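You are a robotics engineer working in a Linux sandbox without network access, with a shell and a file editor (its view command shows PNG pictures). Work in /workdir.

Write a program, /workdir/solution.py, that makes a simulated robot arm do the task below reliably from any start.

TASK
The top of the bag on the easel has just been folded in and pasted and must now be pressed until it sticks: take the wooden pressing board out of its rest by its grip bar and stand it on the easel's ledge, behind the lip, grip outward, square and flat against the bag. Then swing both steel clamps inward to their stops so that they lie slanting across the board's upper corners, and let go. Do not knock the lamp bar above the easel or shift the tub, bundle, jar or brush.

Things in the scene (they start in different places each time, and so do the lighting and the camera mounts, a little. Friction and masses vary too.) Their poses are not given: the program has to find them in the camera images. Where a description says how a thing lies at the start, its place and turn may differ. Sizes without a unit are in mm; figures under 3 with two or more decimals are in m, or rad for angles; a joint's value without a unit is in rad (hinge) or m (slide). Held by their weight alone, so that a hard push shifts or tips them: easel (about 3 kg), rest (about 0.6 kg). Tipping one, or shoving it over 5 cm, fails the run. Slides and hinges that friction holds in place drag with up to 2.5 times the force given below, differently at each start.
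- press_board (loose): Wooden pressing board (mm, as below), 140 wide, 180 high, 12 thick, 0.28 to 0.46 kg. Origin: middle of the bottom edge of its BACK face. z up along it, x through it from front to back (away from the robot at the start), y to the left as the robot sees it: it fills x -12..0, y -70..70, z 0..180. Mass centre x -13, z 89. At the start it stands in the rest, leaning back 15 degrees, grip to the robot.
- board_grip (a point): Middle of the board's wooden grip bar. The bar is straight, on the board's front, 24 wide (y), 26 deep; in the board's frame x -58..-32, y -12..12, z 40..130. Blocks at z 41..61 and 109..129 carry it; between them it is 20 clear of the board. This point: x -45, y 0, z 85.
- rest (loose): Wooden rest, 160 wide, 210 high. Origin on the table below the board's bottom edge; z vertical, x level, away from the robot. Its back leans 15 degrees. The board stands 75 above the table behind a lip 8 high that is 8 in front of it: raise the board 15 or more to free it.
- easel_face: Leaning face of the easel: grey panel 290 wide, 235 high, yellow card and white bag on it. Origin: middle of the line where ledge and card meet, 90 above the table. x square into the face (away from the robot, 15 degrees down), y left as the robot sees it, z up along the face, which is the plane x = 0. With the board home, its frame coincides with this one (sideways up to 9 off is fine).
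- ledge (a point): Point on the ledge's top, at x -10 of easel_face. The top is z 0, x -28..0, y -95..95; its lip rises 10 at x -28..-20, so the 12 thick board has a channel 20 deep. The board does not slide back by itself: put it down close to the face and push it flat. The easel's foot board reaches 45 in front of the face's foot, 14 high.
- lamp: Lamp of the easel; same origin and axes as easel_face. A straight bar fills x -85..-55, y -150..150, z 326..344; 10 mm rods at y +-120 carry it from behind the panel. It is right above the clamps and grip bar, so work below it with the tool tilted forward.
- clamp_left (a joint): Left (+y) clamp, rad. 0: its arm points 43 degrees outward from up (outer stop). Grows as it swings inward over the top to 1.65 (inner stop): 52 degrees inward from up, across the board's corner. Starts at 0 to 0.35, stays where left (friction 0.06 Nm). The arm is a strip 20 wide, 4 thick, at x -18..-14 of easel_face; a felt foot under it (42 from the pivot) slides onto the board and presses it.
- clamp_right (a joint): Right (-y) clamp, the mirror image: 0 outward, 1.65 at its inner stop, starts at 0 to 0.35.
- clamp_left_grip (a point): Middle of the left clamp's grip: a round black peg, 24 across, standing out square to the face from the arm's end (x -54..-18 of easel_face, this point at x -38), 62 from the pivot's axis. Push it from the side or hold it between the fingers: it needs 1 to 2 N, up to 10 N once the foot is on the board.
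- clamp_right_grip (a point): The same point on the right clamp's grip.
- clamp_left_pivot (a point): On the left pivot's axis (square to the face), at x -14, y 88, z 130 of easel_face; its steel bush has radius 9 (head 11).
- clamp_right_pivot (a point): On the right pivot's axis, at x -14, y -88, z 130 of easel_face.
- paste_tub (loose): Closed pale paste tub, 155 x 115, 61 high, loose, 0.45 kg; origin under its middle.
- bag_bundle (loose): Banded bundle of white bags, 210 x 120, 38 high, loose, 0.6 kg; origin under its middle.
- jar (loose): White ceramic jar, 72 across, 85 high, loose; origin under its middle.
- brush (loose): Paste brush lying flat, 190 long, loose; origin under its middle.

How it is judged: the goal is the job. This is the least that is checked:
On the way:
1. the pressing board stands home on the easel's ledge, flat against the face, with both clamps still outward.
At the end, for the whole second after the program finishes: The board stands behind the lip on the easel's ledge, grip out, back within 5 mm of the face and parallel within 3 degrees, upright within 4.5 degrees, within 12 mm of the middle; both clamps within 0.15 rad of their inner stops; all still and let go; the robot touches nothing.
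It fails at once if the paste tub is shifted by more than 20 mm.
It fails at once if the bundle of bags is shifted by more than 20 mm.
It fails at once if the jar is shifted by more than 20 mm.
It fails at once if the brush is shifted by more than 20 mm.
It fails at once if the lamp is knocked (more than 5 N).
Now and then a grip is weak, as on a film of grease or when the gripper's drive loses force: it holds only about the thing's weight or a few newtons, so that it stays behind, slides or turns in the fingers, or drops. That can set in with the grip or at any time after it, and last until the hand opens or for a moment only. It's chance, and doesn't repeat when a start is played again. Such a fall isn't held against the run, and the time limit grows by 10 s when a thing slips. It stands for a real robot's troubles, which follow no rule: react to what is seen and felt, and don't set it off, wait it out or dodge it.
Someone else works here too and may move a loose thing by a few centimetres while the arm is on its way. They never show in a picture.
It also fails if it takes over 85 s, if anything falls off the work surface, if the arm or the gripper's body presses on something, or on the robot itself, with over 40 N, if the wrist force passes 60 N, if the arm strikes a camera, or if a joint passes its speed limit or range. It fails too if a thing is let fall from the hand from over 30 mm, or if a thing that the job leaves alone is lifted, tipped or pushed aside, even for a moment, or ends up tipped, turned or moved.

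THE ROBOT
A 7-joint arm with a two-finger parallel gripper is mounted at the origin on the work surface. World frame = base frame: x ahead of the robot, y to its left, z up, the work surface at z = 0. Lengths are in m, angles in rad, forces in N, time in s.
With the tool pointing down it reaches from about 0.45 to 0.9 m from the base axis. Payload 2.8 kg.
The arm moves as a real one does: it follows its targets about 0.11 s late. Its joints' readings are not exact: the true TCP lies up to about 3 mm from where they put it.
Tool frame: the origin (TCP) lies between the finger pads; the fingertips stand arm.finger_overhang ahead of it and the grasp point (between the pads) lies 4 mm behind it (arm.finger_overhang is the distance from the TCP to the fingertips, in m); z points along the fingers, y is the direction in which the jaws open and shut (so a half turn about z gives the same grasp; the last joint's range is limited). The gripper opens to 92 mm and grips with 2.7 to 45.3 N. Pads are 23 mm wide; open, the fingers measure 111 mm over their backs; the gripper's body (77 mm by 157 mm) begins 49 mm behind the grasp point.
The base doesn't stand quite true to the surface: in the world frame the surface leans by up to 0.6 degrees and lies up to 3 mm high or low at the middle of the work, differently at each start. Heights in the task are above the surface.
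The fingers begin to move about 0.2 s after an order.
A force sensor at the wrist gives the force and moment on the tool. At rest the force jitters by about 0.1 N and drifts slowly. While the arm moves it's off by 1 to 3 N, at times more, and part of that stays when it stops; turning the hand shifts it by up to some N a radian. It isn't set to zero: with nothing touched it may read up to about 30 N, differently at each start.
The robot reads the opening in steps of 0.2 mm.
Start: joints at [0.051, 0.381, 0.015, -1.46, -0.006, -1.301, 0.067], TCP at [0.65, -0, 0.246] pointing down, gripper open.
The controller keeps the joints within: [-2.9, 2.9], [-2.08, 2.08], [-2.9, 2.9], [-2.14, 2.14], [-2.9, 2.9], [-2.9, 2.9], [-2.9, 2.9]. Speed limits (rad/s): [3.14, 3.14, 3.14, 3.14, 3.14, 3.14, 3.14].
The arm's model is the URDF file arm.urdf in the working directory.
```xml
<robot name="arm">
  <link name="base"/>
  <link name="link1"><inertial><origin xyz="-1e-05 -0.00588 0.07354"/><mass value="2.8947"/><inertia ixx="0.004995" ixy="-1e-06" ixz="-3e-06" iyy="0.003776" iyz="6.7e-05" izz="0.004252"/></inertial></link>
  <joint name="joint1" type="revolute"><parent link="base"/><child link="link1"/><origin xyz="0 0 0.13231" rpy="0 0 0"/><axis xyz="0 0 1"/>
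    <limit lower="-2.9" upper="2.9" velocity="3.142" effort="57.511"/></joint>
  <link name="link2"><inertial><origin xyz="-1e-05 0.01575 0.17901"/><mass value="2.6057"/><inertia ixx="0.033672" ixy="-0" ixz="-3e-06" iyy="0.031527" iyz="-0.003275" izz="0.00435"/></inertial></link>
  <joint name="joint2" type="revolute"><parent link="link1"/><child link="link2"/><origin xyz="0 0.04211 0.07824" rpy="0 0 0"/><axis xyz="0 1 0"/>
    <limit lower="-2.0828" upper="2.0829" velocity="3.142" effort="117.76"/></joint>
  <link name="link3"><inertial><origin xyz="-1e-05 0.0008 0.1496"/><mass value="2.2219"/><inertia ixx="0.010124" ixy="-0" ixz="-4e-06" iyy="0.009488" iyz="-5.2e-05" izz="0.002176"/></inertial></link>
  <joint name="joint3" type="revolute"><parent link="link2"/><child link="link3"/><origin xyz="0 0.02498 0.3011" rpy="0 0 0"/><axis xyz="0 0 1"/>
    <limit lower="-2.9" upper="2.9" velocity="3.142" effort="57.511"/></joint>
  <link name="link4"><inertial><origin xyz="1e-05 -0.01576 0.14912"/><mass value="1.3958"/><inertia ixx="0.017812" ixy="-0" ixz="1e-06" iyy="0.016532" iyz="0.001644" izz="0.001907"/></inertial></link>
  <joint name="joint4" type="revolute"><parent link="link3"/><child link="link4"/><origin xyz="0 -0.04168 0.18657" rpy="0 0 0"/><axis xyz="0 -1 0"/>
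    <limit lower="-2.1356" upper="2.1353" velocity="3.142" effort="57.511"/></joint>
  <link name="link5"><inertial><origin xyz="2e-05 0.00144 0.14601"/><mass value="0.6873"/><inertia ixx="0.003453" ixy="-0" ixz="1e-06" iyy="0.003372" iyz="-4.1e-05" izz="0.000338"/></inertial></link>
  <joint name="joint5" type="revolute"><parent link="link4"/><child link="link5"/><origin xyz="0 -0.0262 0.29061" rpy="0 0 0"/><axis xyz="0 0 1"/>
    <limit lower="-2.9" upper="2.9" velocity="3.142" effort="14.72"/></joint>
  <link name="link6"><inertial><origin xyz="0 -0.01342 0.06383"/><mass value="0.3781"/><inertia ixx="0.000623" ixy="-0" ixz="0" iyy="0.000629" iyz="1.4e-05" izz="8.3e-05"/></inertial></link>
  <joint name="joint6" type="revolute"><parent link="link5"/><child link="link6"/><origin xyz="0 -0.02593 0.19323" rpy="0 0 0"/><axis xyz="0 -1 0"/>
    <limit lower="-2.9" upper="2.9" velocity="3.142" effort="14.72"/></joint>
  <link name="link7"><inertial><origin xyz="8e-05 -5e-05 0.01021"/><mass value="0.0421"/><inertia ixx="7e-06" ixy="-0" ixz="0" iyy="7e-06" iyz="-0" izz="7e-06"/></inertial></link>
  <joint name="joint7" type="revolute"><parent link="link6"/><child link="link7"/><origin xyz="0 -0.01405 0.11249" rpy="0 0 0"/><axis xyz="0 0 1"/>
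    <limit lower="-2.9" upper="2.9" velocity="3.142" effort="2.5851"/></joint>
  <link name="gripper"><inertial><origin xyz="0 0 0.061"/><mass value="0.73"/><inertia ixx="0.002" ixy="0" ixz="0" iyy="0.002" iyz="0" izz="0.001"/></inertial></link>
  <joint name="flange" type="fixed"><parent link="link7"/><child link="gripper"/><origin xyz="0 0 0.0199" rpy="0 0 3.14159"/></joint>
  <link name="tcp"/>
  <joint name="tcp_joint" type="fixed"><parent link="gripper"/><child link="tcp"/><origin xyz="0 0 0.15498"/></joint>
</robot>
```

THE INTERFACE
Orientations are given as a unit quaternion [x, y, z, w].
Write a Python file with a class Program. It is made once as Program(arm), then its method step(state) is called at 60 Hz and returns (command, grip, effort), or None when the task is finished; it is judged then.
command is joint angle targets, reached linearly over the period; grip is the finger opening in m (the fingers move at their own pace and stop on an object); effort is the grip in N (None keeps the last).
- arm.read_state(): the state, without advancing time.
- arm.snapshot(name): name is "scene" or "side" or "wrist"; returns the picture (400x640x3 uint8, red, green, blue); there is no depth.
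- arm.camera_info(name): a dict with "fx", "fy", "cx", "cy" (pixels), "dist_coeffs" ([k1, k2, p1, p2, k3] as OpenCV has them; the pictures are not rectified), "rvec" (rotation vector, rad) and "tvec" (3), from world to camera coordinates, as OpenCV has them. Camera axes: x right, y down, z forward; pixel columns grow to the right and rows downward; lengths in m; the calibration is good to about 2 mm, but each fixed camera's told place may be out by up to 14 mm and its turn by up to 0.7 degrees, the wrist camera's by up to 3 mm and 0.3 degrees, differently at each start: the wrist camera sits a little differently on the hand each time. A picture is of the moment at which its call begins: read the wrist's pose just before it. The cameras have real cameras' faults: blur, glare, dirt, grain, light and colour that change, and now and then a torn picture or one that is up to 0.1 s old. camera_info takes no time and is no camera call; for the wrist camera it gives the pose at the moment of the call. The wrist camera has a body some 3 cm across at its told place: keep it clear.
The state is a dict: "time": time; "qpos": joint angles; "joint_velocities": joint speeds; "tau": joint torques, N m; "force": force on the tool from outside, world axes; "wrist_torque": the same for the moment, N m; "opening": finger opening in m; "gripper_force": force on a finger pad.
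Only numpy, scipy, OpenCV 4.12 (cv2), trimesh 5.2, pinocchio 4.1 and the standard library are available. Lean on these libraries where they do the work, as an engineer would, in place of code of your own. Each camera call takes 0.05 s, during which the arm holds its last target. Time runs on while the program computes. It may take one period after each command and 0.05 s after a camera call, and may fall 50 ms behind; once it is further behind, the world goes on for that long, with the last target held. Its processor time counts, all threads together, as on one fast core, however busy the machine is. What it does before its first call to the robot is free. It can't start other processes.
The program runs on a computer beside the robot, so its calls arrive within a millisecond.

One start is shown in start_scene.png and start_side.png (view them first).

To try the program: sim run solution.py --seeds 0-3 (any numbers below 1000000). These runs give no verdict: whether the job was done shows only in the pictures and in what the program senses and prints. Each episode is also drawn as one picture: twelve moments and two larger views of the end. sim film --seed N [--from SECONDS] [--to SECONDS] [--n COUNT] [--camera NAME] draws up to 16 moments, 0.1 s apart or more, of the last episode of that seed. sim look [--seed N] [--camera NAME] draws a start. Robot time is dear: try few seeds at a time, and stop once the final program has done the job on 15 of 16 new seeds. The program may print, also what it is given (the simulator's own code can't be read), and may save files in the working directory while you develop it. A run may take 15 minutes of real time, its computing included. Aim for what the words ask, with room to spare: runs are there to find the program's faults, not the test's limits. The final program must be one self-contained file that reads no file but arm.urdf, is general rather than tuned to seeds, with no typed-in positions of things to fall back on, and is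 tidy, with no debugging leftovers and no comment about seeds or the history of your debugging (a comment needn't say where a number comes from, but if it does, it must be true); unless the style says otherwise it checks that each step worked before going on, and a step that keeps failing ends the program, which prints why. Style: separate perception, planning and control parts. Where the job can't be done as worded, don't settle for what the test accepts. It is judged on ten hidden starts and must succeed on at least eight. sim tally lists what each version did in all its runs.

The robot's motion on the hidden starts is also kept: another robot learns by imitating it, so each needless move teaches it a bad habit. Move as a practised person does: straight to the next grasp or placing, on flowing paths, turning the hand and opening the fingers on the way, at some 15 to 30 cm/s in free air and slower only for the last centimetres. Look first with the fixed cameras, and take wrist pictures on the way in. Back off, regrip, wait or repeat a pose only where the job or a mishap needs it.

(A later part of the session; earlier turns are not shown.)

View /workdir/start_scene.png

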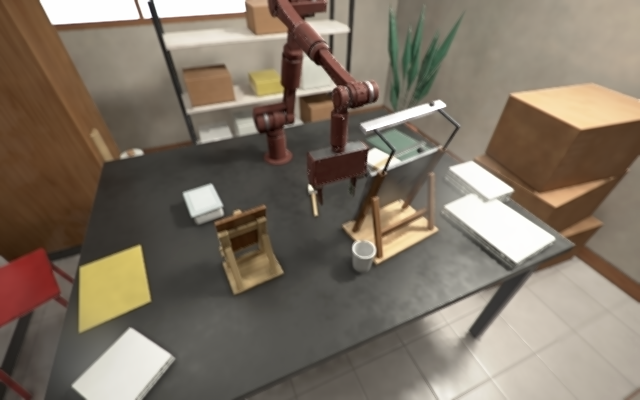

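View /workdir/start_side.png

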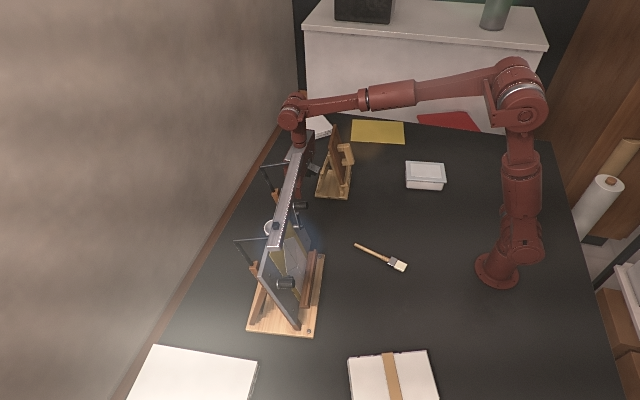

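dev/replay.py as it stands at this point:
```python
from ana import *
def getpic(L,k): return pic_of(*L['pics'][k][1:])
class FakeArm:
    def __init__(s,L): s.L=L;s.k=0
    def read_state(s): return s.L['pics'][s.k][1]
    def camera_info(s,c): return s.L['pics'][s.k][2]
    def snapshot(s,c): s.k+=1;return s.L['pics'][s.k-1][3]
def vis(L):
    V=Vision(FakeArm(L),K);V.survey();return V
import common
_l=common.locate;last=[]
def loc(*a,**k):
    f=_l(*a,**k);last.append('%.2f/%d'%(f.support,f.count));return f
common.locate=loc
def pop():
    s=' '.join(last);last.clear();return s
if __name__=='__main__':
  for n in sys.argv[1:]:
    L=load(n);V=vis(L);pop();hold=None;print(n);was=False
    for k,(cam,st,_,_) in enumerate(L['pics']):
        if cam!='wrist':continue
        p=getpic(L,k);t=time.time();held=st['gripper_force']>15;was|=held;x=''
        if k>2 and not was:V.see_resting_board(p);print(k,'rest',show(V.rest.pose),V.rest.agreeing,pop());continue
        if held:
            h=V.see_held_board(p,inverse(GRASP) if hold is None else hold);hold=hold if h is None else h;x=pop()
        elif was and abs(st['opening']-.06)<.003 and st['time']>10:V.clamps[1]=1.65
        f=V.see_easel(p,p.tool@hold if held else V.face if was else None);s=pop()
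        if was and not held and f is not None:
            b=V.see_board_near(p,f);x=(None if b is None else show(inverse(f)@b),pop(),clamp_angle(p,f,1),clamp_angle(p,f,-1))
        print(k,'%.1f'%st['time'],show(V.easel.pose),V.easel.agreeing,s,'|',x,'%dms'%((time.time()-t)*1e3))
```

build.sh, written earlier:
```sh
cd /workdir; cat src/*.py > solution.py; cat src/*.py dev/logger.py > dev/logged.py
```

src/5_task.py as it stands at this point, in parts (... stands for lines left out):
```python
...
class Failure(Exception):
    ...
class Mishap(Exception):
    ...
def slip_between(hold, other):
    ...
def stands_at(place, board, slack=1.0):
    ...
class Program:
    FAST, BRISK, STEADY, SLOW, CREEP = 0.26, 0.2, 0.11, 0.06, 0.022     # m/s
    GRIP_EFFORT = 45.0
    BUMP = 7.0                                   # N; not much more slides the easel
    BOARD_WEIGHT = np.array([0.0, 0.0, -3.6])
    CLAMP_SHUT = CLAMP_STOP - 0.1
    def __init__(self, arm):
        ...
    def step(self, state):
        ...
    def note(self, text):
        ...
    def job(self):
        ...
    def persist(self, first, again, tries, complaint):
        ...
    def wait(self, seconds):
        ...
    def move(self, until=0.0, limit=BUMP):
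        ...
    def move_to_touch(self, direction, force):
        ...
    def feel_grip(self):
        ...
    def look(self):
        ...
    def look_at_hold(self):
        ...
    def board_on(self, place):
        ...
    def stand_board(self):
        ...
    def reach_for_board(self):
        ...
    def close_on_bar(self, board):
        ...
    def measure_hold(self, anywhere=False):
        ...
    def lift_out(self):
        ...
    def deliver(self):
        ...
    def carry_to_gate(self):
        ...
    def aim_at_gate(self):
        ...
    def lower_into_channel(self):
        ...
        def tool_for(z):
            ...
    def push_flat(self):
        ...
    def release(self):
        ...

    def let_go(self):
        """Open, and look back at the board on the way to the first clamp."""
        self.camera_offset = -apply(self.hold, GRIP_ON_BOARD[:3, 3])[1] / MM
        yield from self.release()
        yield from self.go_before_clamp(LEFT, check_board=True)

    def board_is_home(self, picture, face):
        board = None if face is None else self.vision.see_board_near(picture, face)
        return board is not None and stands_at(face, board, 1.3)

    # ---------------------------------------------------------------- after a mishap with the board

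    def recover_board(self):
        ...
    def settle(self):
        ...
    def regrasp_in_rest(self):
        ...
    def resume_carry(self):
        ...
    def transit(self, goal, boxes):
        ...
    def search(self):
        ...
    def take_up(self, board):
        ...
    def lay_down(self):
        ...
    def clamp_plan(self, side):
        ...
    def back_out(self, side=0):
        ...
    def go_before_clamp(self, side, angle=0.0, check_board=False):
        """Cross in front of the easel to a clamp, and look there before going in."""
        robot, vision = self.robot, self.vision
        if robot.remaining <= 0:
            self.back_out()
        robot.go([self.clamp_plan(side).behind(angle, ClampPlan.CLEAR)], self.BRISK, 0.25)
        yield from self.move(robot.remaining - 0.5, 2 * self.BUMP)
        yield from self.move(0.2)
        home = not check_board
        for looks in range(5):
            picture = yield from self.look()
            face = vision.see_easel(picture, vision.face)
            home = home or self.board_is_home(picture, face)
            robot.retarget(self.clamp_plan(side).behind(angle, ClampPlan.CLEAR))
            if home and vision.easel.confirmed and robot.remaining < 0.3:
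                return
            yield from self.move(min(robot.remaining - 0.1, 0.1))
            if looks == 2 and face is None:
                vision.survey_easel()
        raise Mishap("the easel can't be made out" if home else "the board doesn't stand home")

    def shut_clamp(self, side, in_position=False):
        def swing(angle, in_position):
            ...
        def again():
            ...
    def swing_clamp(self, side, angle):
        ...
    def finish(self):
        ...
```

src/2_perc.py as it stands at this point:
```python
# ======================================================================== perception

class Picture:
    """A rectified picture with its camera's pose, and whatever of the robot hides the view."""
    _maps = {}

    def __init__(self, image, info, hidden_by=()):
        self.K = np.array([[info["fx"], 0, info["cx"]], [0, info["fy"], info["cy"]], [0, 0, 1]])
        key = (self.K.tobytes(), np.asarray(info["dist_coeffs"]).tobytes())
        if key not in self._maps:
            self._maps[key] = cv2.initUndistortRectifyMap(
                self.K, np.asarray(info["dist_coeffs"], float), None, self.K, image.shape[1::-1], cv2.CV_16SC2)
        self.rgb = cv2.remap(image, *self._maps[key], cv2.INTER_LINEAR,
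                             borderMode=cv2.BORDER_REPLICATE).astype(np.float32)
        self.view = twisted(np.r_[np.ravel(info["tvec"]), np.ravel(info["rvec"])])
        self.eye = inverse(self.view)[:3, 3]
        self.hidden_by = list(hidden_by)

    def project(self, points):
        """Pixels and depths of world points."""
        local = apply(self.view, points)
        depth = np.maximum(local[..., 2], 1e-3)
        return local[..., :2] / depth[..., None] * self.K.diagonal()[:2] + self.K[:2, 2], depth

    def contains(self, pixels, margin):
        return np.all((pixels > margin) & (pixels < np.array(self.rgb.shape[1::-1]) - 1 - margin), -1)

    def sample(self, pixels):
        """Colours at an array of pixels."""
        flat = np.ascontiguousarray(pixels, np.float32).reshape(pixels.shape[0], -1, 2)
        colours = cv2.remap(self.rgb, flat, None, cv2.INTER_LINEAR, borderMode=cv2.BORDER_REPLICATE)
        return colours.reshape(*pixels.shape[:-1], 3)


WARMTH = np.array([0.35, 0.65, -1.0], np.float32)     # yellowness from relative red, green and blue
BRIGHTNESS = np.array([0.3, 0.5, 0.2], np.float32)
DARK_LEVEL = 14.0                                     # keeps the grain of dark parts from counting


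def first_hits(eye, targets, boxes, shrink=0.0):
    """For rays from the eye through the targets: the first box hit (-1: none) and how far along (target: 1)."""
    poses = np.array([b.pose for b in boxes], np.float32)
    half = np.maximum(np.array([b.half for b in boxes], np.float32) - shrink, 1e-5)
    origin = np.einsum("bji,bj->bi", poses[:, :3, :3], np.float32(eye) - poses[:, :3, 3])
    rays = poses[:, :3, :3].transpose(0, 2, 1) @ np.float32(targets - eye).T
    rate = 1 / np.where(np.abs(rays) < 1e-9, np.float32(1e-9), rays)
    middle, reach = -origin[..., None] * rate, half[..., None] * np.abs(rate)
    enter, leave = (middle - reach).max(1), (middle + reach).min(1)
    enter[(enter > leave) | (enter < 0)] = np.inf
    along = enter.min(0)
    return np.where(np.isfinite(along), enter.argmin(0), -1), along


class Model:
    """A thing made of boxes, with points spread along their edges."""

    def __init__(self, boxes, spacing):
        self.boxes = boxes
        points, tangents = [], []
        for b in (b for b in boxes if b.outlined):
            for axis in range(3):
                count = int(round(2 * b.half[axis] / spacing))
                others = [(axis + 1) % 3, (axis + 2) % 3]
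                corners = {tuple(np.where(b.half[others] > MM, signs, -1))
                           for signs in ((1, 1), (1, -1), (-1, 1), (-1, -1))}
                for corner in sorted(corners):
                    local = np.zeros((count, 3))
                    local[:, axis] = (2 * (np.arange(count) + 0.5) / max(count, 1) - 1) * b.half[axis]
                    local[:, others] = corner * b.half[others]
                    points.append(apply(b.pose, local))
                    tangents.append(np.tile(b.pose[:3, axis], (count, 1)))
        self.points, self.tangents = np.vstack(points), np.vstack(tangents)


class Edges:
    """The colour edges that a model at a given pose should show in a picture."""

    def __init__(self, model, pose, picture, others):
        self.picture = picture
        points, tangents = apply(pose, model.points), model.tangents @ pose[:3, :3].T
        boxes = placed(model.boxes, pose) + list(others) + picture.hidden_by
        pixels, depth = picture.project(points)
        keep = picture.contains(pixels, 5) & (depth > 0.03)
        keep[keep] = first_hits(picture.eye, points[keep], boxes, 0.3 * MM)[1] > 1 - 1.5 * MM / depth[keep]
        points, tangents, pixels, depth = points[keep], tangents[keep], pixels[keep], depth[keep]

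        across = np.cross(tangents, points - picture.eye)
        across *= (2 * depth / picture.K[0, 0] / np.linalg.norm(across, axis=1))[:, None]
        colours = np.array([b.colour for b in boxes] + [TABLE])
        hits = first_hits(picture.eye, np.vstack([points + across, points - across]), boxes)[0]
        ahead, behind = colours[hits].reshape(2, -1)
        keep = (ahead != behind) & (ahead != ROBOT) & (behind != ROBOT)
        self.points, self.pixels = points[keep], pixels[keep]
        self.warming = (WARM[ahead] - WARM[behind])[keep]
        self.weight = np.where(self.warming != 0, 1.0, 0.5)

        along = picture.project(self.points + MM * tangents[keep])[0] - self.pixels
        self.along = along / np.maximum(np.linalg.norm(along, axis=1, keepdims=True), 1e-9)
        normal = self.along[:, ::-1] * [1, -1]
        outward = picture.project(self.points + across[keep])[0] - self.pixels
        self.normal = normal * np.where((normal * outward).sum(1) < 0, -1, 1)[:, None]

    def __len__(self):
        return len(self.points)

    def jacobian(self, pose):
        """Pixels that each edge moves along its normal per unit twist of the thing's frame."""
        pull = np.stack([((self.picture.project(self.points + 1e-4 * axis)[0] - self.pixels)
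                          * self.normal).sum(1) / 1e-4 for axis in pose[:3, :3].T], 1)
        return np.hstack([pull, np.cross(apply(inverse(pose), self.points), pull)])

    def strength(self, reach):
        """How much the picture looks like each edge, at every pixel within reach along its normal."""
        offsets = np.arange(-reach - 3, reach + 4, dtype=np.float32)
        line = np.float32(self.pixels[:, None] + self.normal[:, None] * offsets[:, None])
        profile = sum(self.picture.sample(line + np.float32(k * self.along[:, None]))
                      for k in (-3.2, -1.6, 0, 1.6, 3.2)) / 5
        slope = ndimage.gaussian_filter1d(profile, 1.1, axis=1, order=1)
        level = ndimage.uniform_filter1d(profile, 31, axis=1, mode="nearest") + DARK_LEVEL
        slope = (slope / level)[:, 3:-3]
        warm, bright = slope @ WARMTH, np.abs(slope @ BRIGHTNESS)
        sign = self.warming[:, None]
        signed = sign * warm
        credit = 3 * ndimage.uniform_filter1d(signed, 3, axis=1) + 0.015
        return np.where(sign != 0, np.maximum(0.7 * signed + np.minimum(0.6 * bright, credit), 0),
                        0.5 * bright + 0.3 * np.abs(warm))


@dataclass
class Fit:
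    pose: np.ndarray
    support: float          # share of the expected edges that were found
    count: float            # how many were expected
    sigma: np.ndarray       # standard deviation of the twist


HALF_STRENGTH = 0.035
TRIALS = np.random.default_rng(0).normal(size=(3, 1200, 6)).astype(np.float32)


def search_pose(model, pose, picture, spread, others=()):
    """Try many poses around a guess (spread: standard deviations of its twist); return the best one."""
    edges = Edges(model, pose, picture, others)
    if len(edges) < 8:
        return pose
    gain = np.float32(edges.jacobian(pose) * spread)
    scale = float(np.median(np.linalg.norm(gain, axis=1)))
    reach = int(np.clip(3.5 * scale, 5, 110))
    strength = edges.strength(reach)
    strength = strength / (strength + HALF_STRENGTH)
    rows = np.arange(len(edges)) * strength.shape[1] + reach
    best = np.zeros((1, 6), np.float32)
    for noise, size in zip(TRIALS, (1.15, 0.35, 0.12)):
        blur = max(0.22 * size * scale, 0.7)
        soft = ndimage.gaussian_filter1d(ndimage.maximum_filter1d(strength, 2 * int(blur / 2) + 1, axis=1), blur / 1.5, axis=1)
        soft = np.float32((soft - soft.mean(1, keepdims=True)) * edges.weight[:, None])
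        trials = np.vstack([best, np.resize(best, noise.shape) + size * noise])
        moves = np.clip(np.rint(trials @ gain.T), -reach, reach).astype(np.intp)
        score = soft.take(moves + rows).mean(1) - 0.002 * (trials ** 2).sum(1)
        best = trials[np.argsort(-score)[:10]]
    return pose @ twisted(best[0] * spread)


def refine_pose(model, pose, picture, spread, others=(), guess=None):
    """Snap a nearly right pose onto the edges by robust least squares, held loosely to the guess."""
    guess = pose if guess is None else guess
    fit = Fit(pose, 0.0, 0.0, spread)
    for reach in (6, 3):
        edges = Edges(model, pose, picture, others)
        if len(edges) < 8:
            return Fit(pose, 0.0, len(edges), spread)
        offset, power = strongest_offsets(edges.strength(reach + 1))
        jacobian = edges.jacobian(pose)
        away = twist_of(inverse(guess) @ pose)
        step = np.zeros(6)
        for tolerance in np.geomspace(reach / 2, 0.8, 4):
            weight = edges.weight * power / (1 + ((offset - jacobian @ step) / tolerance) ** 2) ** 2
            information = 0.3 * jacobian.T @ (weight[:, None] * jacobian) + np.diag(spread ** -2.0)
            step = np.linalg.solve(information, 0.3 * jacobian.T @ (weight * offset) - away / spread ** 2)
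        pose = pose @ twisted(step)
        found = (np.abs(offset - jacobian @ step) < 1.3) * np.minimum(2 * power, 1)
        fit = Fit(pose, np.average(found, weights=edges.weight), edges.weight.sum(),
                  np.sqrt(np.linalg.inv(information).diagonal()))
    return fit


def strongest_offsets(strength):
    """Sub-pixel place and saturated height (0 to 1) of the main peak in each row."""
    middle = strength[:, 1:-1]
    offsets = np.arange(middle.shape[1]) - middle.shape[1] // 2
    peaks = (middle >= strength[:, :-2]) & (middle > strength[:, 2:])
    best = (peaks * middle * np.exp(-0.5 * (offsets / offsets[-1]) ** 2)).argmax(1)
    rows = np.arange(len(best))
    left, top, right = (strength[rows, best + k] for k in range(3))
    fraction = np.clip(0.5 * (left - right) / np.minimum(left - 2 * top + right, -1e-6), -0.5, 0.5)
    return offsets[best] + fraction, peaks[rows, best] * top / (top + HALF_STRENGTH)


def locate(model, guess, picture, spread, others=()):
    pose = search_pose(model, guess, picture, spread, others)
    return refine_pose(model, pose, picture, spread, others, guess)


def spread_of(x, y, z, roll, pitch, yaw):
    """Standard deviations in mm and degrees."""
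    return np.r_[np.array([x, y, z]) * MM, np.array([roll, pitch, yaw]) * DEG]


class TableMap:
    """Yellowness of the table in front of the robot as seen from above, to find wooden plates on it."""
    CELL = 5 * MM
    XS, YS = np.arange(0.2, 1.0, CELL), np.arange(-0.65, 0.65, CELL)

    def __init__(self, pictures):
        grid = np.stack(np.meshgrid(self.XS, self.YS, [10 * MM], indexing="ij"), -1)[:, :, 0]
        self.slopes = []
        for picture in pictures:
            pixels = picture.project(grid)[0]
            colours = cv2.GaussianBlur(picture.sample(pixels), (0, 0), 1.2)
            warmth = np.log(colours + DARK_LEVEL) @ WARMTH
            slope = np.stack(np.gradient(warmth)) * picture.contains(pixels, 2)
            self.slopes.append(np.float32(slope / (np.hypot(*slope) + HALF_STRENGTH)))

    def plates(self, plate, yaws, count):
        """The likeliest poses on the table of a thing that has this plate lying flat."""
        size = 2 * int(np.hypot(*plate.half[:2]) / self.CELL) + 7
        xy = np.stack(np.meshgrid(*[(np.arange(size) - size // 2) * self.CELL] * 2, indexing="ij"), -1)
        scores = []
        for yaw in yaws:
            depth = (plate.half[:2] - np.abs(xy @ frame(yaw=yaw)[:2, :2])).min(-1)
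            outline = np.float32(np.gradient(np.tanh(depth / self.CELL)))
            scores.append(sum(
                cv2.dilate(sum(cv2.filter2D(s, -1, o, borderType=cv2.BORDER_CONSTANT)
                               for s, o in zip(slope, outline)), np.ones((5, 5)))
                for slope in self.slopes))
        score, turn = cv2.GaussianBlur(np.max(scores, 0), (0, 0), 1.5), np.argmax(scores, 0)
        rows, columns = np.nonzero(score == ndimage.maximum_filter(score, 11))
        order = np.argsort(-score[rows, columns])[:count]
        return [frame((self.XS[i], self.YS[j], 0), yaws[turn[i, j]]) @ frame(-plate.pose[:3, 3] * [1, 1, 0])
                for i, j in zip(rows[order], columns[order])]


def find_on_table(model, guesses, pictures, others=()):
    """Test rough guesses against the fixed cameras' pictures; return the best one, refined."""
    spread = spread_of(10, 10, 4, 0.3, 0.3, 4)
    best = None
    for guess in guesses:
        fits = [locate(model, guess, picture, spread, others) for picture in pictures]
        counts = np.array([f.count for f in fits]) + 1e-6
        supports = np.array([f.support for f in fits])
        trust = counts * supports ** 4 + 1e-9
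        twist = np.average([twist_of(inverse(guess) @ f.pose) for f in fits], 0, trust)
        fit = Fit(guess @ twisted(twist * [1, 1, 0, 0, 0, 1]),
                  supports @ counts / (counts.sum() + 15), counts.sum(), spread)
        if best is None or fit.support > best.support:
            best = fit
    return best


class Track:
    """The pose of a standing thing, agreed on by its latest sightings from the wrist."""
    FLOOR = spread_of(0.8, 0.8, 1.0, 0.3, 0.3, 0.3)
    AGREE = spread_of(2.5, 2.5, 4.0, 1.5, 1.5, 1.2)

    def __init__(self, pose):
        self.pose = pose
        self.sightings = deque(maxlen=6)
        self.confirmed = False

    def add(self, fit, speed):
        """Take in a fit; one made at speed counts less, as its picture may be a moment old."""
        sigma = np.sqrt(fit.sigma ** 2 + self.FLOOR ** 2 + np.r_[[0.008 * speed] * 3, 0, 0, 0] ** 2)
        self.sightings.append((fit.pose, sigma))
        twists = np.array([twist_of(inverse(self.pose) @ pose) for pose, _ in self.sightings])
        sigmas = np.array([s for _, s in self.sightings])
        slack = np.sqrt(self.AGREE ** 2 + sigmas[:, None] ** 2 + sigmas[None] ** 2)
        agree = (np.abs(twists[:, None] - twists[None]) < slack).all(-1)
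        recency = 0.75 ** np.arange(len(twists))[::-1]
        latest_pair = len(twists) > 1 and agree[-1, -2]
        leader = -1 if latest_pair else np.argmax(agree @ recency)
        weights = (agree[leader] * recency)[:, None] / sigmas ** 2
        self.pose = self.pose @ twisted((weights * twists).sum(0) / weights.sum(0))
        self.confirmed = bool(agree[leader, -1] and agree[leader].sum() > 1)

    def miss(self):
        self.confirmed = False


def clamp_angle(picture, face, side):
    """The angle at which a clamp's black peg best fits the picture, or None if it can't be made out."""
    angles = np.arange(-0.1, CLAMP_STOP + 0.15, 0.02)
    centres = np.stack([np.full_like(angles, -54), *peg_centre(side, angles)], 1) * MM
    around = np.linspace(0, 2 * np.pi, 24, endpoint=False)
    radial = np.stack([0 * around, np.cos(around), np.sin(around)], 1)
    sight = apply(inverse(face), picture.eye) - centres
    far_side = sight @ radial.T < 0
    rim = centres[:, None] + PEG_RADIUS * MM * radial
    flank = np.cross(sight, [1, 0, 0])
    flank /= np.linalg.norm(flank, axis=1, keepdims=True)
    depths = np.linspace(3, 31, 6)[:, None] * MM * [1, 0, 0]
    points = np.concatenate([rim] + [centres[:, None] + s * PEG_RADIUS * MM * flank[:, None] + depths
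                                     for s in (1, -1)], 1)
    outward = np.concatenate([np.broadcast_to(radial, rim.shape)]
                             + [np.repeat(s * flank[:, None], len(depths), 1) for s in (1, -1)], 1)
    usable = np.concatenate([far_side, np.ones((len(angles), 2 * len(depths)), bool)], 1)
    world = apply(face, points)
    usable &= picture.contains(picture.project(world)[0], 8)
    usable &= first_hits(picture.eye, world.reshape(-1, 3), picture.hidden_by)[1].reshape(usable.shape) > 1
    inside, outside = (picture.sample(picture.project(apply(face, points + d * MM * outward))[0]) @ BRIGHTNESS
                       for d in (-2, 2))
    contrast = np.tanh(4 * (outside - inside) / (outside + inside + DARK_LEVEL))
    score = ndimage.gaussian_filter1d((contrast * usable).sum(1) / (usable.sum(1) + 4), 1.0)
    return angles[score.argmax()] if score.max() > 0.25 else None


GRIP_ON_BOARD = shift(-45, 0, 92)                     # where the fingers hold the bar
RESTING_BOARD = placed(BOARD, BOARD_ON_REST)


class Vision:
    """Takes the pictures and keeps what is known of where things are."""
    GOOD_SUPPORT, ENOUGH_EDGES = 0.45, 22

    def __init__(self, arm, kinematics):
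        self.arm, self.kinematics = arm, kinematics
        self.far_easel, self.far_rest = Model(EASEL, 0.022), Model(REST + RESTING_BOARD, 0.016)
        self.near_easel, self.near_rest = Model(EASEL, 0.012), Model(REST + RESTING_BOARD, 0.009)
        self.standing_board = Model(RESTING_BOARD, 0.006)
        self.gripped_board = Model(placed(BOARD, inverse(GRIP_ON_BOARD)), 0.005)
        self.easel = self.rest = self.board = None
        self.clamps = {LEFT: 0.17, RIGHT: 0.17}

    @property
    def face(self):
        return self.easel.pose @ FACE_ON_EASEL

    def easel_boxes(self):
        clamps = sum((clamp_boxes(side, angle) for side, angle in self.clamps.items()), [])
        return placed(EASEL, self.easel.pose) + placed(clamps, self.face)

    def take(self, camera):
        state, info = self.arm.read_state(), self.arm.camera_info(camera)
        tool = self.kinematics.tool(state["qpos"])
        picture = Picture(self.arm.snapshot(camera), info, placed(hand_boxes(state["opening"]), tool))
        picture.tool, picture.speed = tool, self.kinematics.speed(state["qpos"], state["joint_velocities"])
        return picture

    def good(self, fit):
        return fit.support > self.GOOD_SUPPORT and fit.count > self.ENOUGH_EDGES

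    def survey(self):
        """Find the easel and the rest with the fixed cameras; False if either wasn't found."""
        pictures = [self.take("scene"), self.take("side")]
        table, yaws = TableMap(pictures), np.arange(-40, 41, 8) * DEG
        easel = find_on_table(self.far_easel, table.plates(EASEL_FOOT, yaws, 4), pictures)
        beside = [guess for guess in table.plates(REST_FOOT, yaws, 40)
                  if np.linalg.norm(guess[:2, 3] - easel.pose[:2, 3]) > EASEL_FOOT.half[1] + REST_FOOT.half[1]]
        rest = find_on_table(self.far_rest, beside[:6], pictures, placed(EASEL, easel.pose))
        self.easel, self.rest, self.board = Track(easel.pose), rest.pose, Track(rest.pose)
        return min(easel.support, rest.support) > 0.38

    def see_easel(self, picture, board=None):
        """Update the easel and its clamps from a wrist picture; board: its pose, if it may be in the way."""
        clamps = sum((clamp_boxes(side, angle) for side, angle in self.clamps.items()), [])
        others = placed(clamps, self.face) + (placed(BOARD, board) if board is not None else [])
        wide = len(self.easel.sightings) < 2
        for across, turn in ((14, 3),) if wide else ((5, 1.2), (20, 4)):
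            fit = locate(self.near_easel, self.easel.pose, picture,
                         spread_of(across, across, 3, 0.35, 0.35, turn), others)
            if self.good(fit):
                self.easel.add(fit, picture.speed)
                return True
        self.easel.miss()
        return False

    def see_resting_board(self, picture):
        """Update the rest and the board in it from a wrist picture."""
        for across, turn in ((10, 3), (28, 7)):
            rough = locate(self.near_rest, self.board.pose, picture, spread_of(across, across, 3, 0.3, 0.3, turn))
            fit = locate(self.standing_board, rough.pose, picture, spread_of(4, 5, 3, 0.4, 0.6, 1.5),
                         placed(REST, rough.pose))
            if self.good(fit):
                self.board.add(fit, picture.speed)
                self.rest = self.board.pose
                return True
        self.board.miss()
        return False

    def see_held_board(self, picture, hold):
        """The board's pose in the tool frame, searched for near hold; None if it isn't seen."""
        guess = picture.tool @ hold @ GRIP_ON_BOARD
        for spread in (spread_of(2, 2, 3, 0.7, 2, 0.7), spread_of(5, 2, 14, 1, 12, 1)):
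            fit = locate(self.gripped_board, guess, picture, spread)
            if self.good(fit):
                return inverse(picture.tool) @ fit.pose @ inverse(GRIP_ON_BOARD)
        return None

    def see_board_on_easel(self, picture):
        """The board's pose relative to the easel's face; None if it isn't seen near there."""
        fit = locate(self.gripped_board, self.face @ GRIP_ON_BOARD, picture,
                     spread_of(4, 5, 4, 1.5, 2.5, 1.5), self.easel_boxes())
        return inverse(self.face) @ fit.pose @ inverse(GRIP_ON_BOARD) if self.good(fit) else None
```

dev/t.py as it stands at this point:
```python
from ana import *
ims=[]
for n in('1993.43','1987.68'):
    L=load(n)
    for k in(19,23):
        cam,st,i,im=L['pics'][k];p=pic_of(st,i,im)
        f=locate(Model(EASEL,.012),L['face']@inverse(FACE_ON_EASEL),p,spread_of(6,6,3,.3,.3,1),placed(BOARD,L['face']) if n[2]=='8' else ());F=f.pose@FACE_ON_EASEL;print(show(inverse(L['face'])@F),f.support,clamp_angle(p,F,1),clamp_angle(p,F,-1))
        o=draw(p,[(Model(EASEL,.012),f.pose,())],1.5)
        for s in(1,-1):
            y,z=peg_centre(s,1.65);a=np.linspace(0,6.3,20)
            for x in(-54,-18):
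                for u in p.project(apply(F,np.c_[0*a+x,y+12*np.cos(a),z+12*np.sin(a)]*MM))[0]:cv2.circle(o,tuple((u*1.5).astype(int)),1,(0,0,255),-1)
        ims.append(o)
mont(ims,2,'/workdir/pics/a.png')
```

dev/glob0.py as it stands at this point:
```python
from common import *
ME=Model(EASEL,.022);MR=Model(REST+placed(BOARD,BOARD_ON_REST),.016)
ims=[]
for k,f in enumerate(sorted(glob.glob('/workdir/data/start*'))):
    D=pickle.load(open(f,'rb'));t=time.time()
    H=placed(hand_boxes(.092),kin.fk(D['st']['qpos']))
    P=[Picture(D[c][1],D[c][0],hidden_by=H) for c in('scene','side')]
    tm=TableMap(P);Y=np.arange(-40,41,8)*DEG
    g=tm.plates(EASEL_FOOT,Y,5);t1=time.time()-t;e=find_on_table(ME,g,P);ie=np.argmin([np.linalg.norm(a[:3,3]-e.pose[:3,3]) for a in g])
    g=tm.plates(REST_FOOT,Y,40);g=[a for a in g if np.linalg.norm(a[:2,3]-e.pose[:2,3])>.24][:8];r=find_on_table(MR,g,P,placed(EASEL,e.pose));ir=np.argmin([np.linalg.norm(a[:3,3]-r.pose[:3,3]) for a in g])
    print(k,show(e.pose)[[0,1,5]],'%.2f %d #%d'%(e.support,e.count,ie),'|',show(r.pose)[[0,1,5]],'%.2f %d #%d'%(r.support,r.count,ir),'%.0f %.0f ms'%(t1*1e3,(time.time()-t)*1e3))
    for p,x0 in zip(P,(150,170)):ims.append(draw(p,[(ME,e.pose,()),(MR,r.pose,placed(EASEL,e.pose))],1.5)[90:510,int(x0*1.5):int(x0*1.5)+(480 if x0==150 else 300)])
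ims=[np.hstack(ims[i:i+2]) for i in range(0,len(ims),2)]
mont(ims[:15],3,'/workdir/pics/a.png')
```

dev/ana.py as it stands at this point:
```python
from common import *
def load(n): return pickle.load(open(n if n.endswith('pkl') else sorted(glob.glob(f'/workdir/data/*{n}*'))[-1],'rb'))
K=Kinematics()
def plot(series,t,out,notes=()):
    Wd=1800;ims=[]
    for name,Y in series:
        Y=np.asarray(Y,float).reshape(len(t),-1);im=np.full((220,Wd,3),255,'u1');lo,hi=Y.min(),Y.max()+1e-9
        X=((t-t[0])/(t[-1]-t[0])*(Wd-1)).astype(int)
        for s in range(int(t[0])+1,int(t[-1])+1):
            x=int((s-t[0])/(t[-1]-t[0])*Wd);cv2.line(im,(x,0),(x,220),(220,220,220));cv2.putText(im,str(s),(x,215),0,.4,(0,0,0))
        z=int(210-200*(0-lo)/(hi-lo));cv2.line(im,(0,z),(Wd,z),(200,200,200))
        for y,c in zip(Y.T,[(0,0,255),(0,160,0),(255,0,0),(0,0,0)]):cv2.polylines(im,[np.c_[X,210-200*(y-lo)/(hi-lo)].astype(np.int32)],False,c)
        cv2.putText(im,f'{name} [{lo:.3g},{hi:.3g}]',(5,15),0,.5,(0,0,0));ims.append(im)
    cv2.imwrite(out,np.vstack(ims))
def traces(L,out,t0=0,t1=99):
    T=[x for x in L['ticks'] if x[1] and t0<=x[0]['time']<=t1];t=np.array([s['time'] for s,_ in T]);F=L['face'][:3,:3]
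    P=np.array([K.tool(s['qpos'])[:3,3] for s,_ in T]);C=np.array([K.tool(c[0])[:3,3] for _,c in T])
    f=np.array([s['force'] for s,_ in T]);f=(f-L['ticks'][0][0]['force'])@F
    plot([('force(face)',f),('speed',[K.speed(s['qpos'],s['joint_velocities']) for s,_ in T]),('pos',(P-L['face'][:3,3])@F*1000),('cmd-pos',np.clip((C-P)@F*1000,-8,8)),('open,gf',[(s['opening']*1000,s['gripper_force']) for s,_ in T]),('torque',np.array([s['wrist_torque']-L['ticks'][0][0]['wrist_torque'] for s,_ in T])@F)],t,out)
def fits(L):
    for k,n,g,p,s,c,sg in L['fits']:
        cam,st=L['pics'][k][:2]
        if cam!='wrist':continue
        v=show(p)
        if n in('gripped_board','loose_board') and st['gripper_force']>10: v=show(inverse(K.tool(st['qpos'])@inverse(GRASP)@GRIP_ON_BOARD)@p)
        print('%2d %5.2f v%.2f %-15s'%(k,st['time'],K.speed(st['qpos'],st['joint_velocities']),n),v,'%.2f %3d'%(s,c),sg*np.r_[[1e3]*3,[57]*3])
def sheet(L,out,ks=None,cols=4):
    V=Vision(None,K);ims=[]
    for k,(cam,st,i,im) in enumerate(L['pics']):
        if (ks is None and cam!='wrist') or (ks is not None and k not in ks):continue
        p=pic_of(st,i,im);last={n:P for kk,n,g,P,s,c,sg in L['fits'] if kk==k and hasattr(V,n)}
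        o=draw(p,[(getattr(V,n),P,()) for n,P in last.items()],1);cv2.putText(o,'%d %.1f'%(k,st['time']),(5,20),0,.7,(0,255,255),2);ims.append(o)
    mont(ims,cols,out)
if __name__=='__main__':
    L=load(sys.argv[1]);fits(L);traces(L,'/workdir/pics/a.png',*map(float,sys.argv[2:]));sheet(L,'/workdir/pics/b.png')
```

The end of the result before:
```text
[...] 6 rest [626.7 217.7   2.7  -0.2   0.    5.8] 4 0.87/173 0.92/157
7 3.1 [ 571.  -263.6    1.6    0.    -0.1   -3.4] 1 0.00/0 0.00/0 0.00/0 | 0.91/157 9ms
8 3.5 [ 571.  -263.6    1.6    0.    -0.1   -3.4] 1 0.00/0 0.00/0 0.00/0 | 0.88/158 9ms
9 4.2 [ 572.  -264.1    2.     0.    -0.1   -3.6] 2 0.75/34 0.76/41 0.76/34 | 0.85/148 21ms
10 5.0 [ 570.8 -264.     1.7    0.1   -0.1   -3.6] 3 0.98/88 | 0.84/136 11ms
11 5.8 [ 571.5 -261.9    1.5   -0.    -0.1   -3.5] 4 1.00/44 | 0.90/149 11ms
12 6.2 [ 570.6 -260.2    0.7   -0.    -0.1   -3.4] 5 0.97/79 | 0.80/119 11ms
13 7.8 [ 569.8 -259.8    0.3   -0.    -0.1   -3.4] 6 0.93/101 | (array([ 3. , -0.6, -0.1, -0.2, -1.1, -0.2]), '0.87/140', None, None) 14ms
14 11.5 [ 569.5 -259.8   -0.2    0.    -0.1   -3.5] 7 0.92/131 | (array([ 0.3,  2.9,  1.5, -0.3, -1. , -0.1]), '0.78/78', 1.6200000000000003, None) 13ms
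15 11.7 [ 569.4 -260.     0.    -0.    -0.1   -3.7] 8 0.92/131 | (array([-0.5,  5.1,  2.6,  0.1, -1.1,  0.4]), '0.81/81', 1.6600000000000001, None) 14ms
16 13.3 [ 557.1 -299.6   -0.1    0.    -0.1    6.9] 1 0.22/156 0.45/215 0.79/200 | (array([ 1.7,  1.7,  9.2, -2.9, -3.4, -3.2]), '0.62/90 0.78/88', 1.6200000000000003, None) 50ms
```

```bash
cd /workdir; python3 - <<'E'
s=open('src/2_perc.py').read()
s=s.replace('''    def find_board(''','''    def see_board_home(self, picture, face):
        return self.see_board(picture, [(face, spread_of(2, 5, 2, 0.7, 0.8, 1))])

    def find_board(''')
open('src/2_perc.py','w').write(s)
s=open('src/5_task.py').read()
s=s.replace("self.vision.see_board_near(picture, face)\n        return board","self.vision.see_board_home(picture, face)\n        return board")
open('src/5_task.py','w').write(s)
E
cat > dev/t.py <<'E'
from replay import *
import inspect
src=open('/workdir/src/2_perc.py').read();src=src[src.index('def clamp_angle'):src.index('class Vision')].replace("return float(angles[score.argmax()]) if score.max() > 0.3 else None","return round(angles[score.argmax()],2),round(score.max(),2),round(np.median(score),2)");exec(src)
ims=[]
for n,E,ks in(('2425.82',(602,-243,-3,7.3),(13,14,15)),('1987.68',(546,240,0,-5.2),(22,23)),('2425.62',(562.6,-233,2,10.2),(14,))):
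    L=load(n);V=vis(L);V.easel=Track(frame(np.array(E[:3])*MM,E[3]*DEG));V.clamps={1:1.65,-1:1.65}
    for k in ks:
        p=getpic(L,k);F=V.see_easel(p,V.face);print(n,k,clamp_angle(p,F,1),clamp_angle(p,F,-1))
        o=draw(p,[],1.2)
        for s in(1,-1):
            y,z=peg_centre(s,1.65);a=np.linspace(0,6.3,20)
            for x in(-54,-18):
                for u in p.project(apply(F,np.c_[0*a+x,y+12*np.cos(a),z+12*np.sin(a)]*MM))[0]:cv2.circle(o,tuple((u*1.2).astype(int)),1,(0,0,255),-1)
        ims.append(o)
mont(ims,3,'/workdir/pics/a.png')
E
python3 dev/t.py
cat > dev/spots.py <<'E'
from replay import *
ims=[]
for k,f in enumerate(sorted(glob.glob('/workdir/data/start*'))):
    D=pickle.load(open(f,'rb'));V=vis({'pics':[(c,D['st'],*D[c]) for c in('scene','side')]});t=time.time();C=V.clutter();B=V.stands()+C
    hold=inverse(GRIP_ON_BOARD@tool_at(0,0,0,0));tool=frame((.47,V.easel.pose[1,3]/2,0))@tool_at(0,0,130,np.pi/2)
    s=choose_table_spot(tool,hold,B);print(k,len(C),None if s is None else (show(s@GRIP_ON_BOARD)[:2],round(np.degrees(np.arctan2(s[1,2],s[0,2])))),'%.2f'%(time.time()-t))
    p=V.overview[0];o=p.rgb[...,::-1].astype('u1').copy()
    for b,c in [(b,(0,0,255)) for b in C[1:]]+([] if s is None else [(b,(0,255,0)) for b in placed(BOARD[:1],s)]):
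        P=apply(b.pose,grid((-1,1),(-1,1),(-1,1))*b.half);P[:,2]=0;cv2.polylines(o,[cv2.convexHull(p.project(P)[0].astype(np.int32))],True,c)
    ims.append(o[100:,200:560])
mont(ims,6,'/workdir/pics/b.png')
E
python3 dev/spots.py
```

View /workdir/pics/a.png

View /workdir/pics/b.png

```text
2425.82 13 (np.float64(1.44), np.float64(0.23), np.float64(0.01)) (np.float64(1.5), np.float64(0.08), np.float64(0.0))
2425.82 14 (np.float64(1.42), np.float64(0.2), np.float64(-0.0)) (np.float64(1.58), np.float64(0.24), np.float64(-0.01))
2425.82 15 (np.float64(1.42), np.float64(0.23), np.float64(-0.01)) (np.float64(1.66), np.float64(0.25), np.float64(0.01))
1987.68 22 (np.float64(1.62), np.float64(0.16), np.float64(-0.0)) (np.float64(0.04), np.float64(0.36), np.float64(0.05))
1987.68 23 (np.float64(1.64), np.float64(0.26), np.float64(-0.04)) (np.float64(1.66), np.float64(0.44), np.float64(-0.01))
2425.62 14 (np.float64(1.6), np.float64(0.55), np.float64(0.01)) (np.float64(1.48), np.float64(0.09), np.float64(0.0))
0 5 (array([420., 150.]), -60) 0.36
1 7 (array([400., 180.]), 75) 0.31
2 5 (array([ 420., -150.]), 75) 0.29
3 4 (array([ 420., -150.]), 75) 0.31
4 4 (array([440., 120.]), -15) 0.28
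5 6 (array([ 400., -180.]), 75) 0.29
6 4 (array([ 420., -150.]), 75) 0.28
7 7 (array([ 420., -210.]), -30) 0.33
8 4 (array([ 400., -180.]), 60) 0.30
9 5 (array([420., 150.]), 30) 0.30
10 4 (array([440., 150.]), -45) 0.35
11 4 (array([420., 150.]), 15) 0.29
12 7 (array([ 440., -240.]), -45) 0.30
13 6 (array([ 440., -150.]), 45) 0.30
14 6 (array([400., 180.]), -30) 0.31
15 6 (array([400., 180.]), -60) 0.30
```

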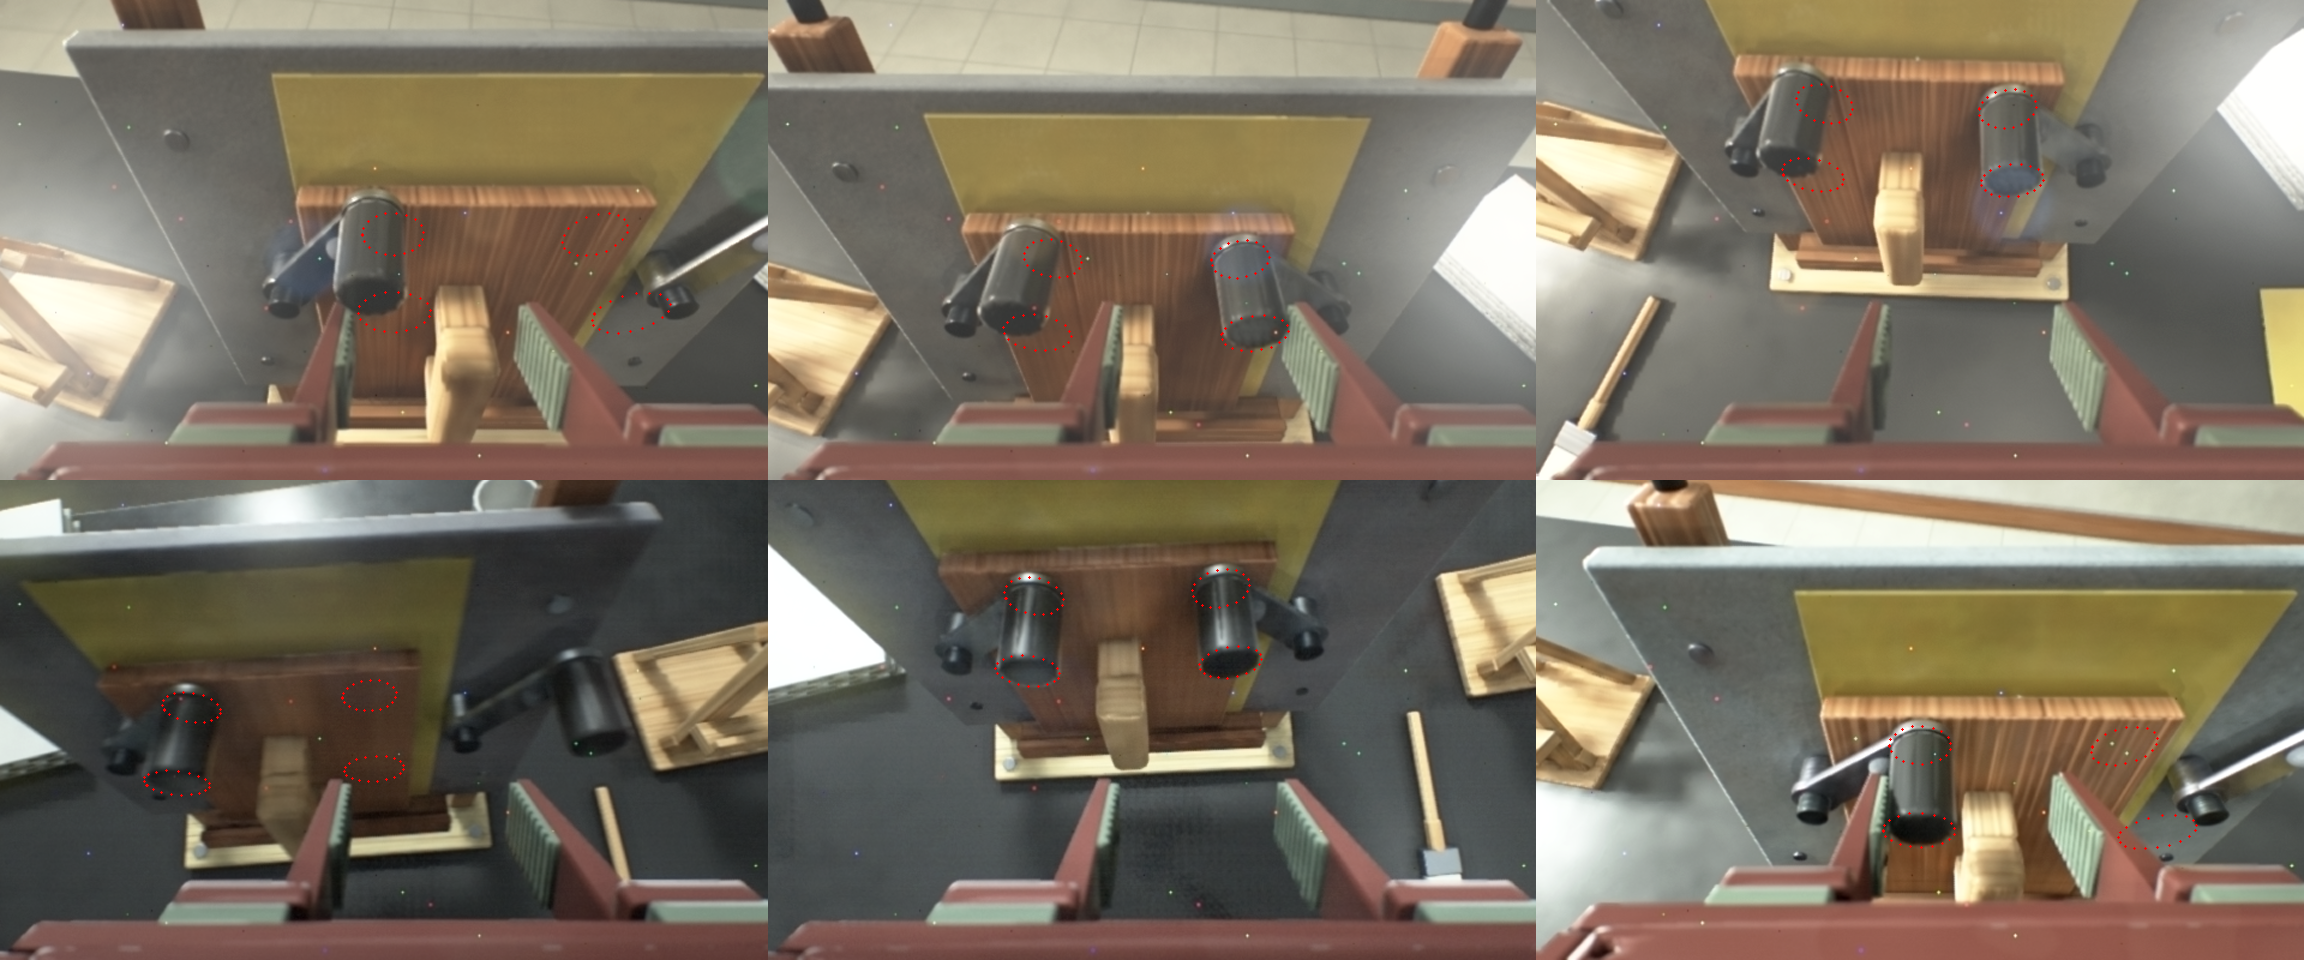

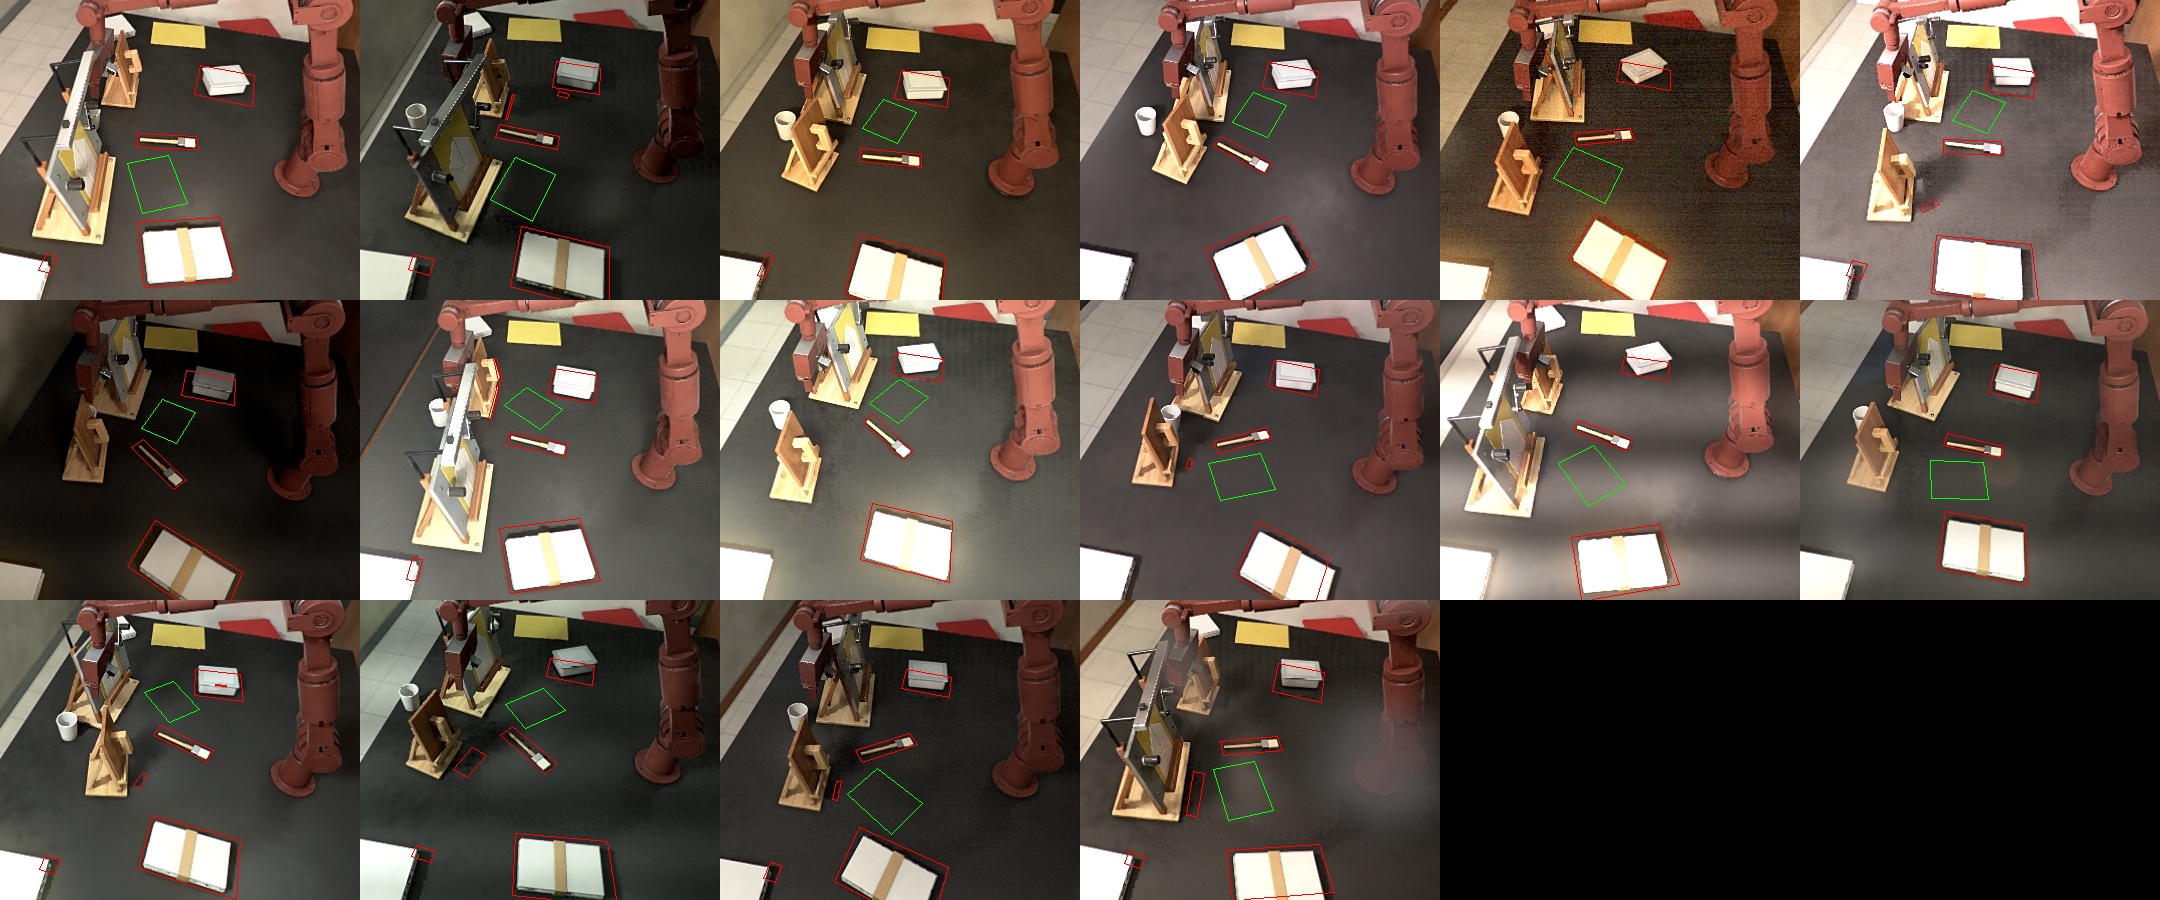

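```bash
cd /workdir; sed -i 's/score.max() > 0.3 else/score.max() > 0.17 else/; s/np.arange(-0.46, 0.5, cell)/np.arange(-0.56, 0.52, cell)/' src/2_perc.py
cat >> dev/logger.py <<'E'
_ca=clamp_angle
def clamp_angle(p,f,s):
    a=_ca(p,f,s);print('      angle',s,a and round(a,2));return a
_sa=stands_at
def stands_at(place,board,slack=1.0):
    r=_sa(place,board,slack)
    import sys;n=sys._getframe(1).f_code.co_name
    if n in('push_flat','board_is_home') or not r and n[0]!='<':print('      ',n,r,twist_of(inverse(place)@board)*np.r_[[1e3]*3,[57]*3])
    return r
E
sh dev/build.sh; sim run dev/logged.py --seeds 2-4
```

```text
seed 2: ran (20.64 s, 0.53 s of it while the program computed)
  peaks (forces smoothed over 0.04 s; joint_speed as a share of its limit): {'wrist_N': 8.83, 'joint_speed': 0.56}; upsets: ['easel was moved 19 mm at 6.2 s']
  printed:
      6.3 s  the board has come down on the lip
           push_flat True [ 1.9  0.4 -2.5 -0.1 -1.5  0.1]
           board_is_home True [-0.2  0.1 -0.8  0.  -0.1  0. ]
     11.8 s  the board stands on the easel
          angle 1 1.6
     14.5 s  the left clamp is at its stop
          angle -1 1.58
     18.4 s  the right clamp is at its stop
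           board_is_home True [ 0.5  1.1 -1.2  0.1  0.   0.3]
          angle 1 1.68
          angle -1 1.62
     19.3 s  done
    /workdir/data/run_1799223080.59.pkl
seed 3: ran (17.24 s, 0.38 s of it while the program computed)
  peaks (forces smoothed over 0.04 s; joint_speed as a share of its limit): {'wrist_N': 9.83, 'joint_speed': 0.42}; upsets: ['easel was moved 25 mm at 4.3 s']
  printed:
           push_flat True [ 0.9  0.  -1.4  0.1 -1.8 -0.1]
           board_is_home True [ 0.1  1.8 -1.8 -0.1 -0.3  0.2]
      8.5 s  the board stands on the easel
          angle 1 1.6
     11.1 s  the left clamp is at its stop
          angle -1 1.64
     15.0 s  the right clamp is at its stop
           board_is_home True [ 0.1  0.8 -1.   0.2  0.  -0. ]
          angle 1 1.68
          angle -1 1.66
     15.9 s  done
    /workdir/data/run_1799223075.79.pkl
seed 4: ran (18.08 s, 0.45 s of it while the program computed)
  peaks (forces smoothed over 0.04 s; joint_speed as a share of its limit): {'wrist_N': 10.68, 'joint_speed': 0.91}
  printed:
           push_flat True [ 2.2 -3.5 -2.2 -0.  -1.8 -0.1]
           board_is_home True [ 0.2 -1.8 -0.4 -0.1  0.  -0.1]
      9.3 s  the board stands on the easel
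          angle 1 1.62
     11.9 s  the left clamp is at its stop
          angle -1 1.64
     15.9 s  the right clamp is at its stop
           board_is_home True [ 0.5 -3.5 -1.4  0.   0.1  0.4]
          angle 1 1.7
          angle -1 1.64
     16.7 s  done
    /workdir/data/run_1799223077.09.pkl
seed 2 drawn, picture: /workdir/pics/film_28_2.png
seed 3 drawn, picture: /workdir/pics/film_28_3.png
seed 4 drawn, picture: /workdir/pics/film_28_4.png
3 run
```

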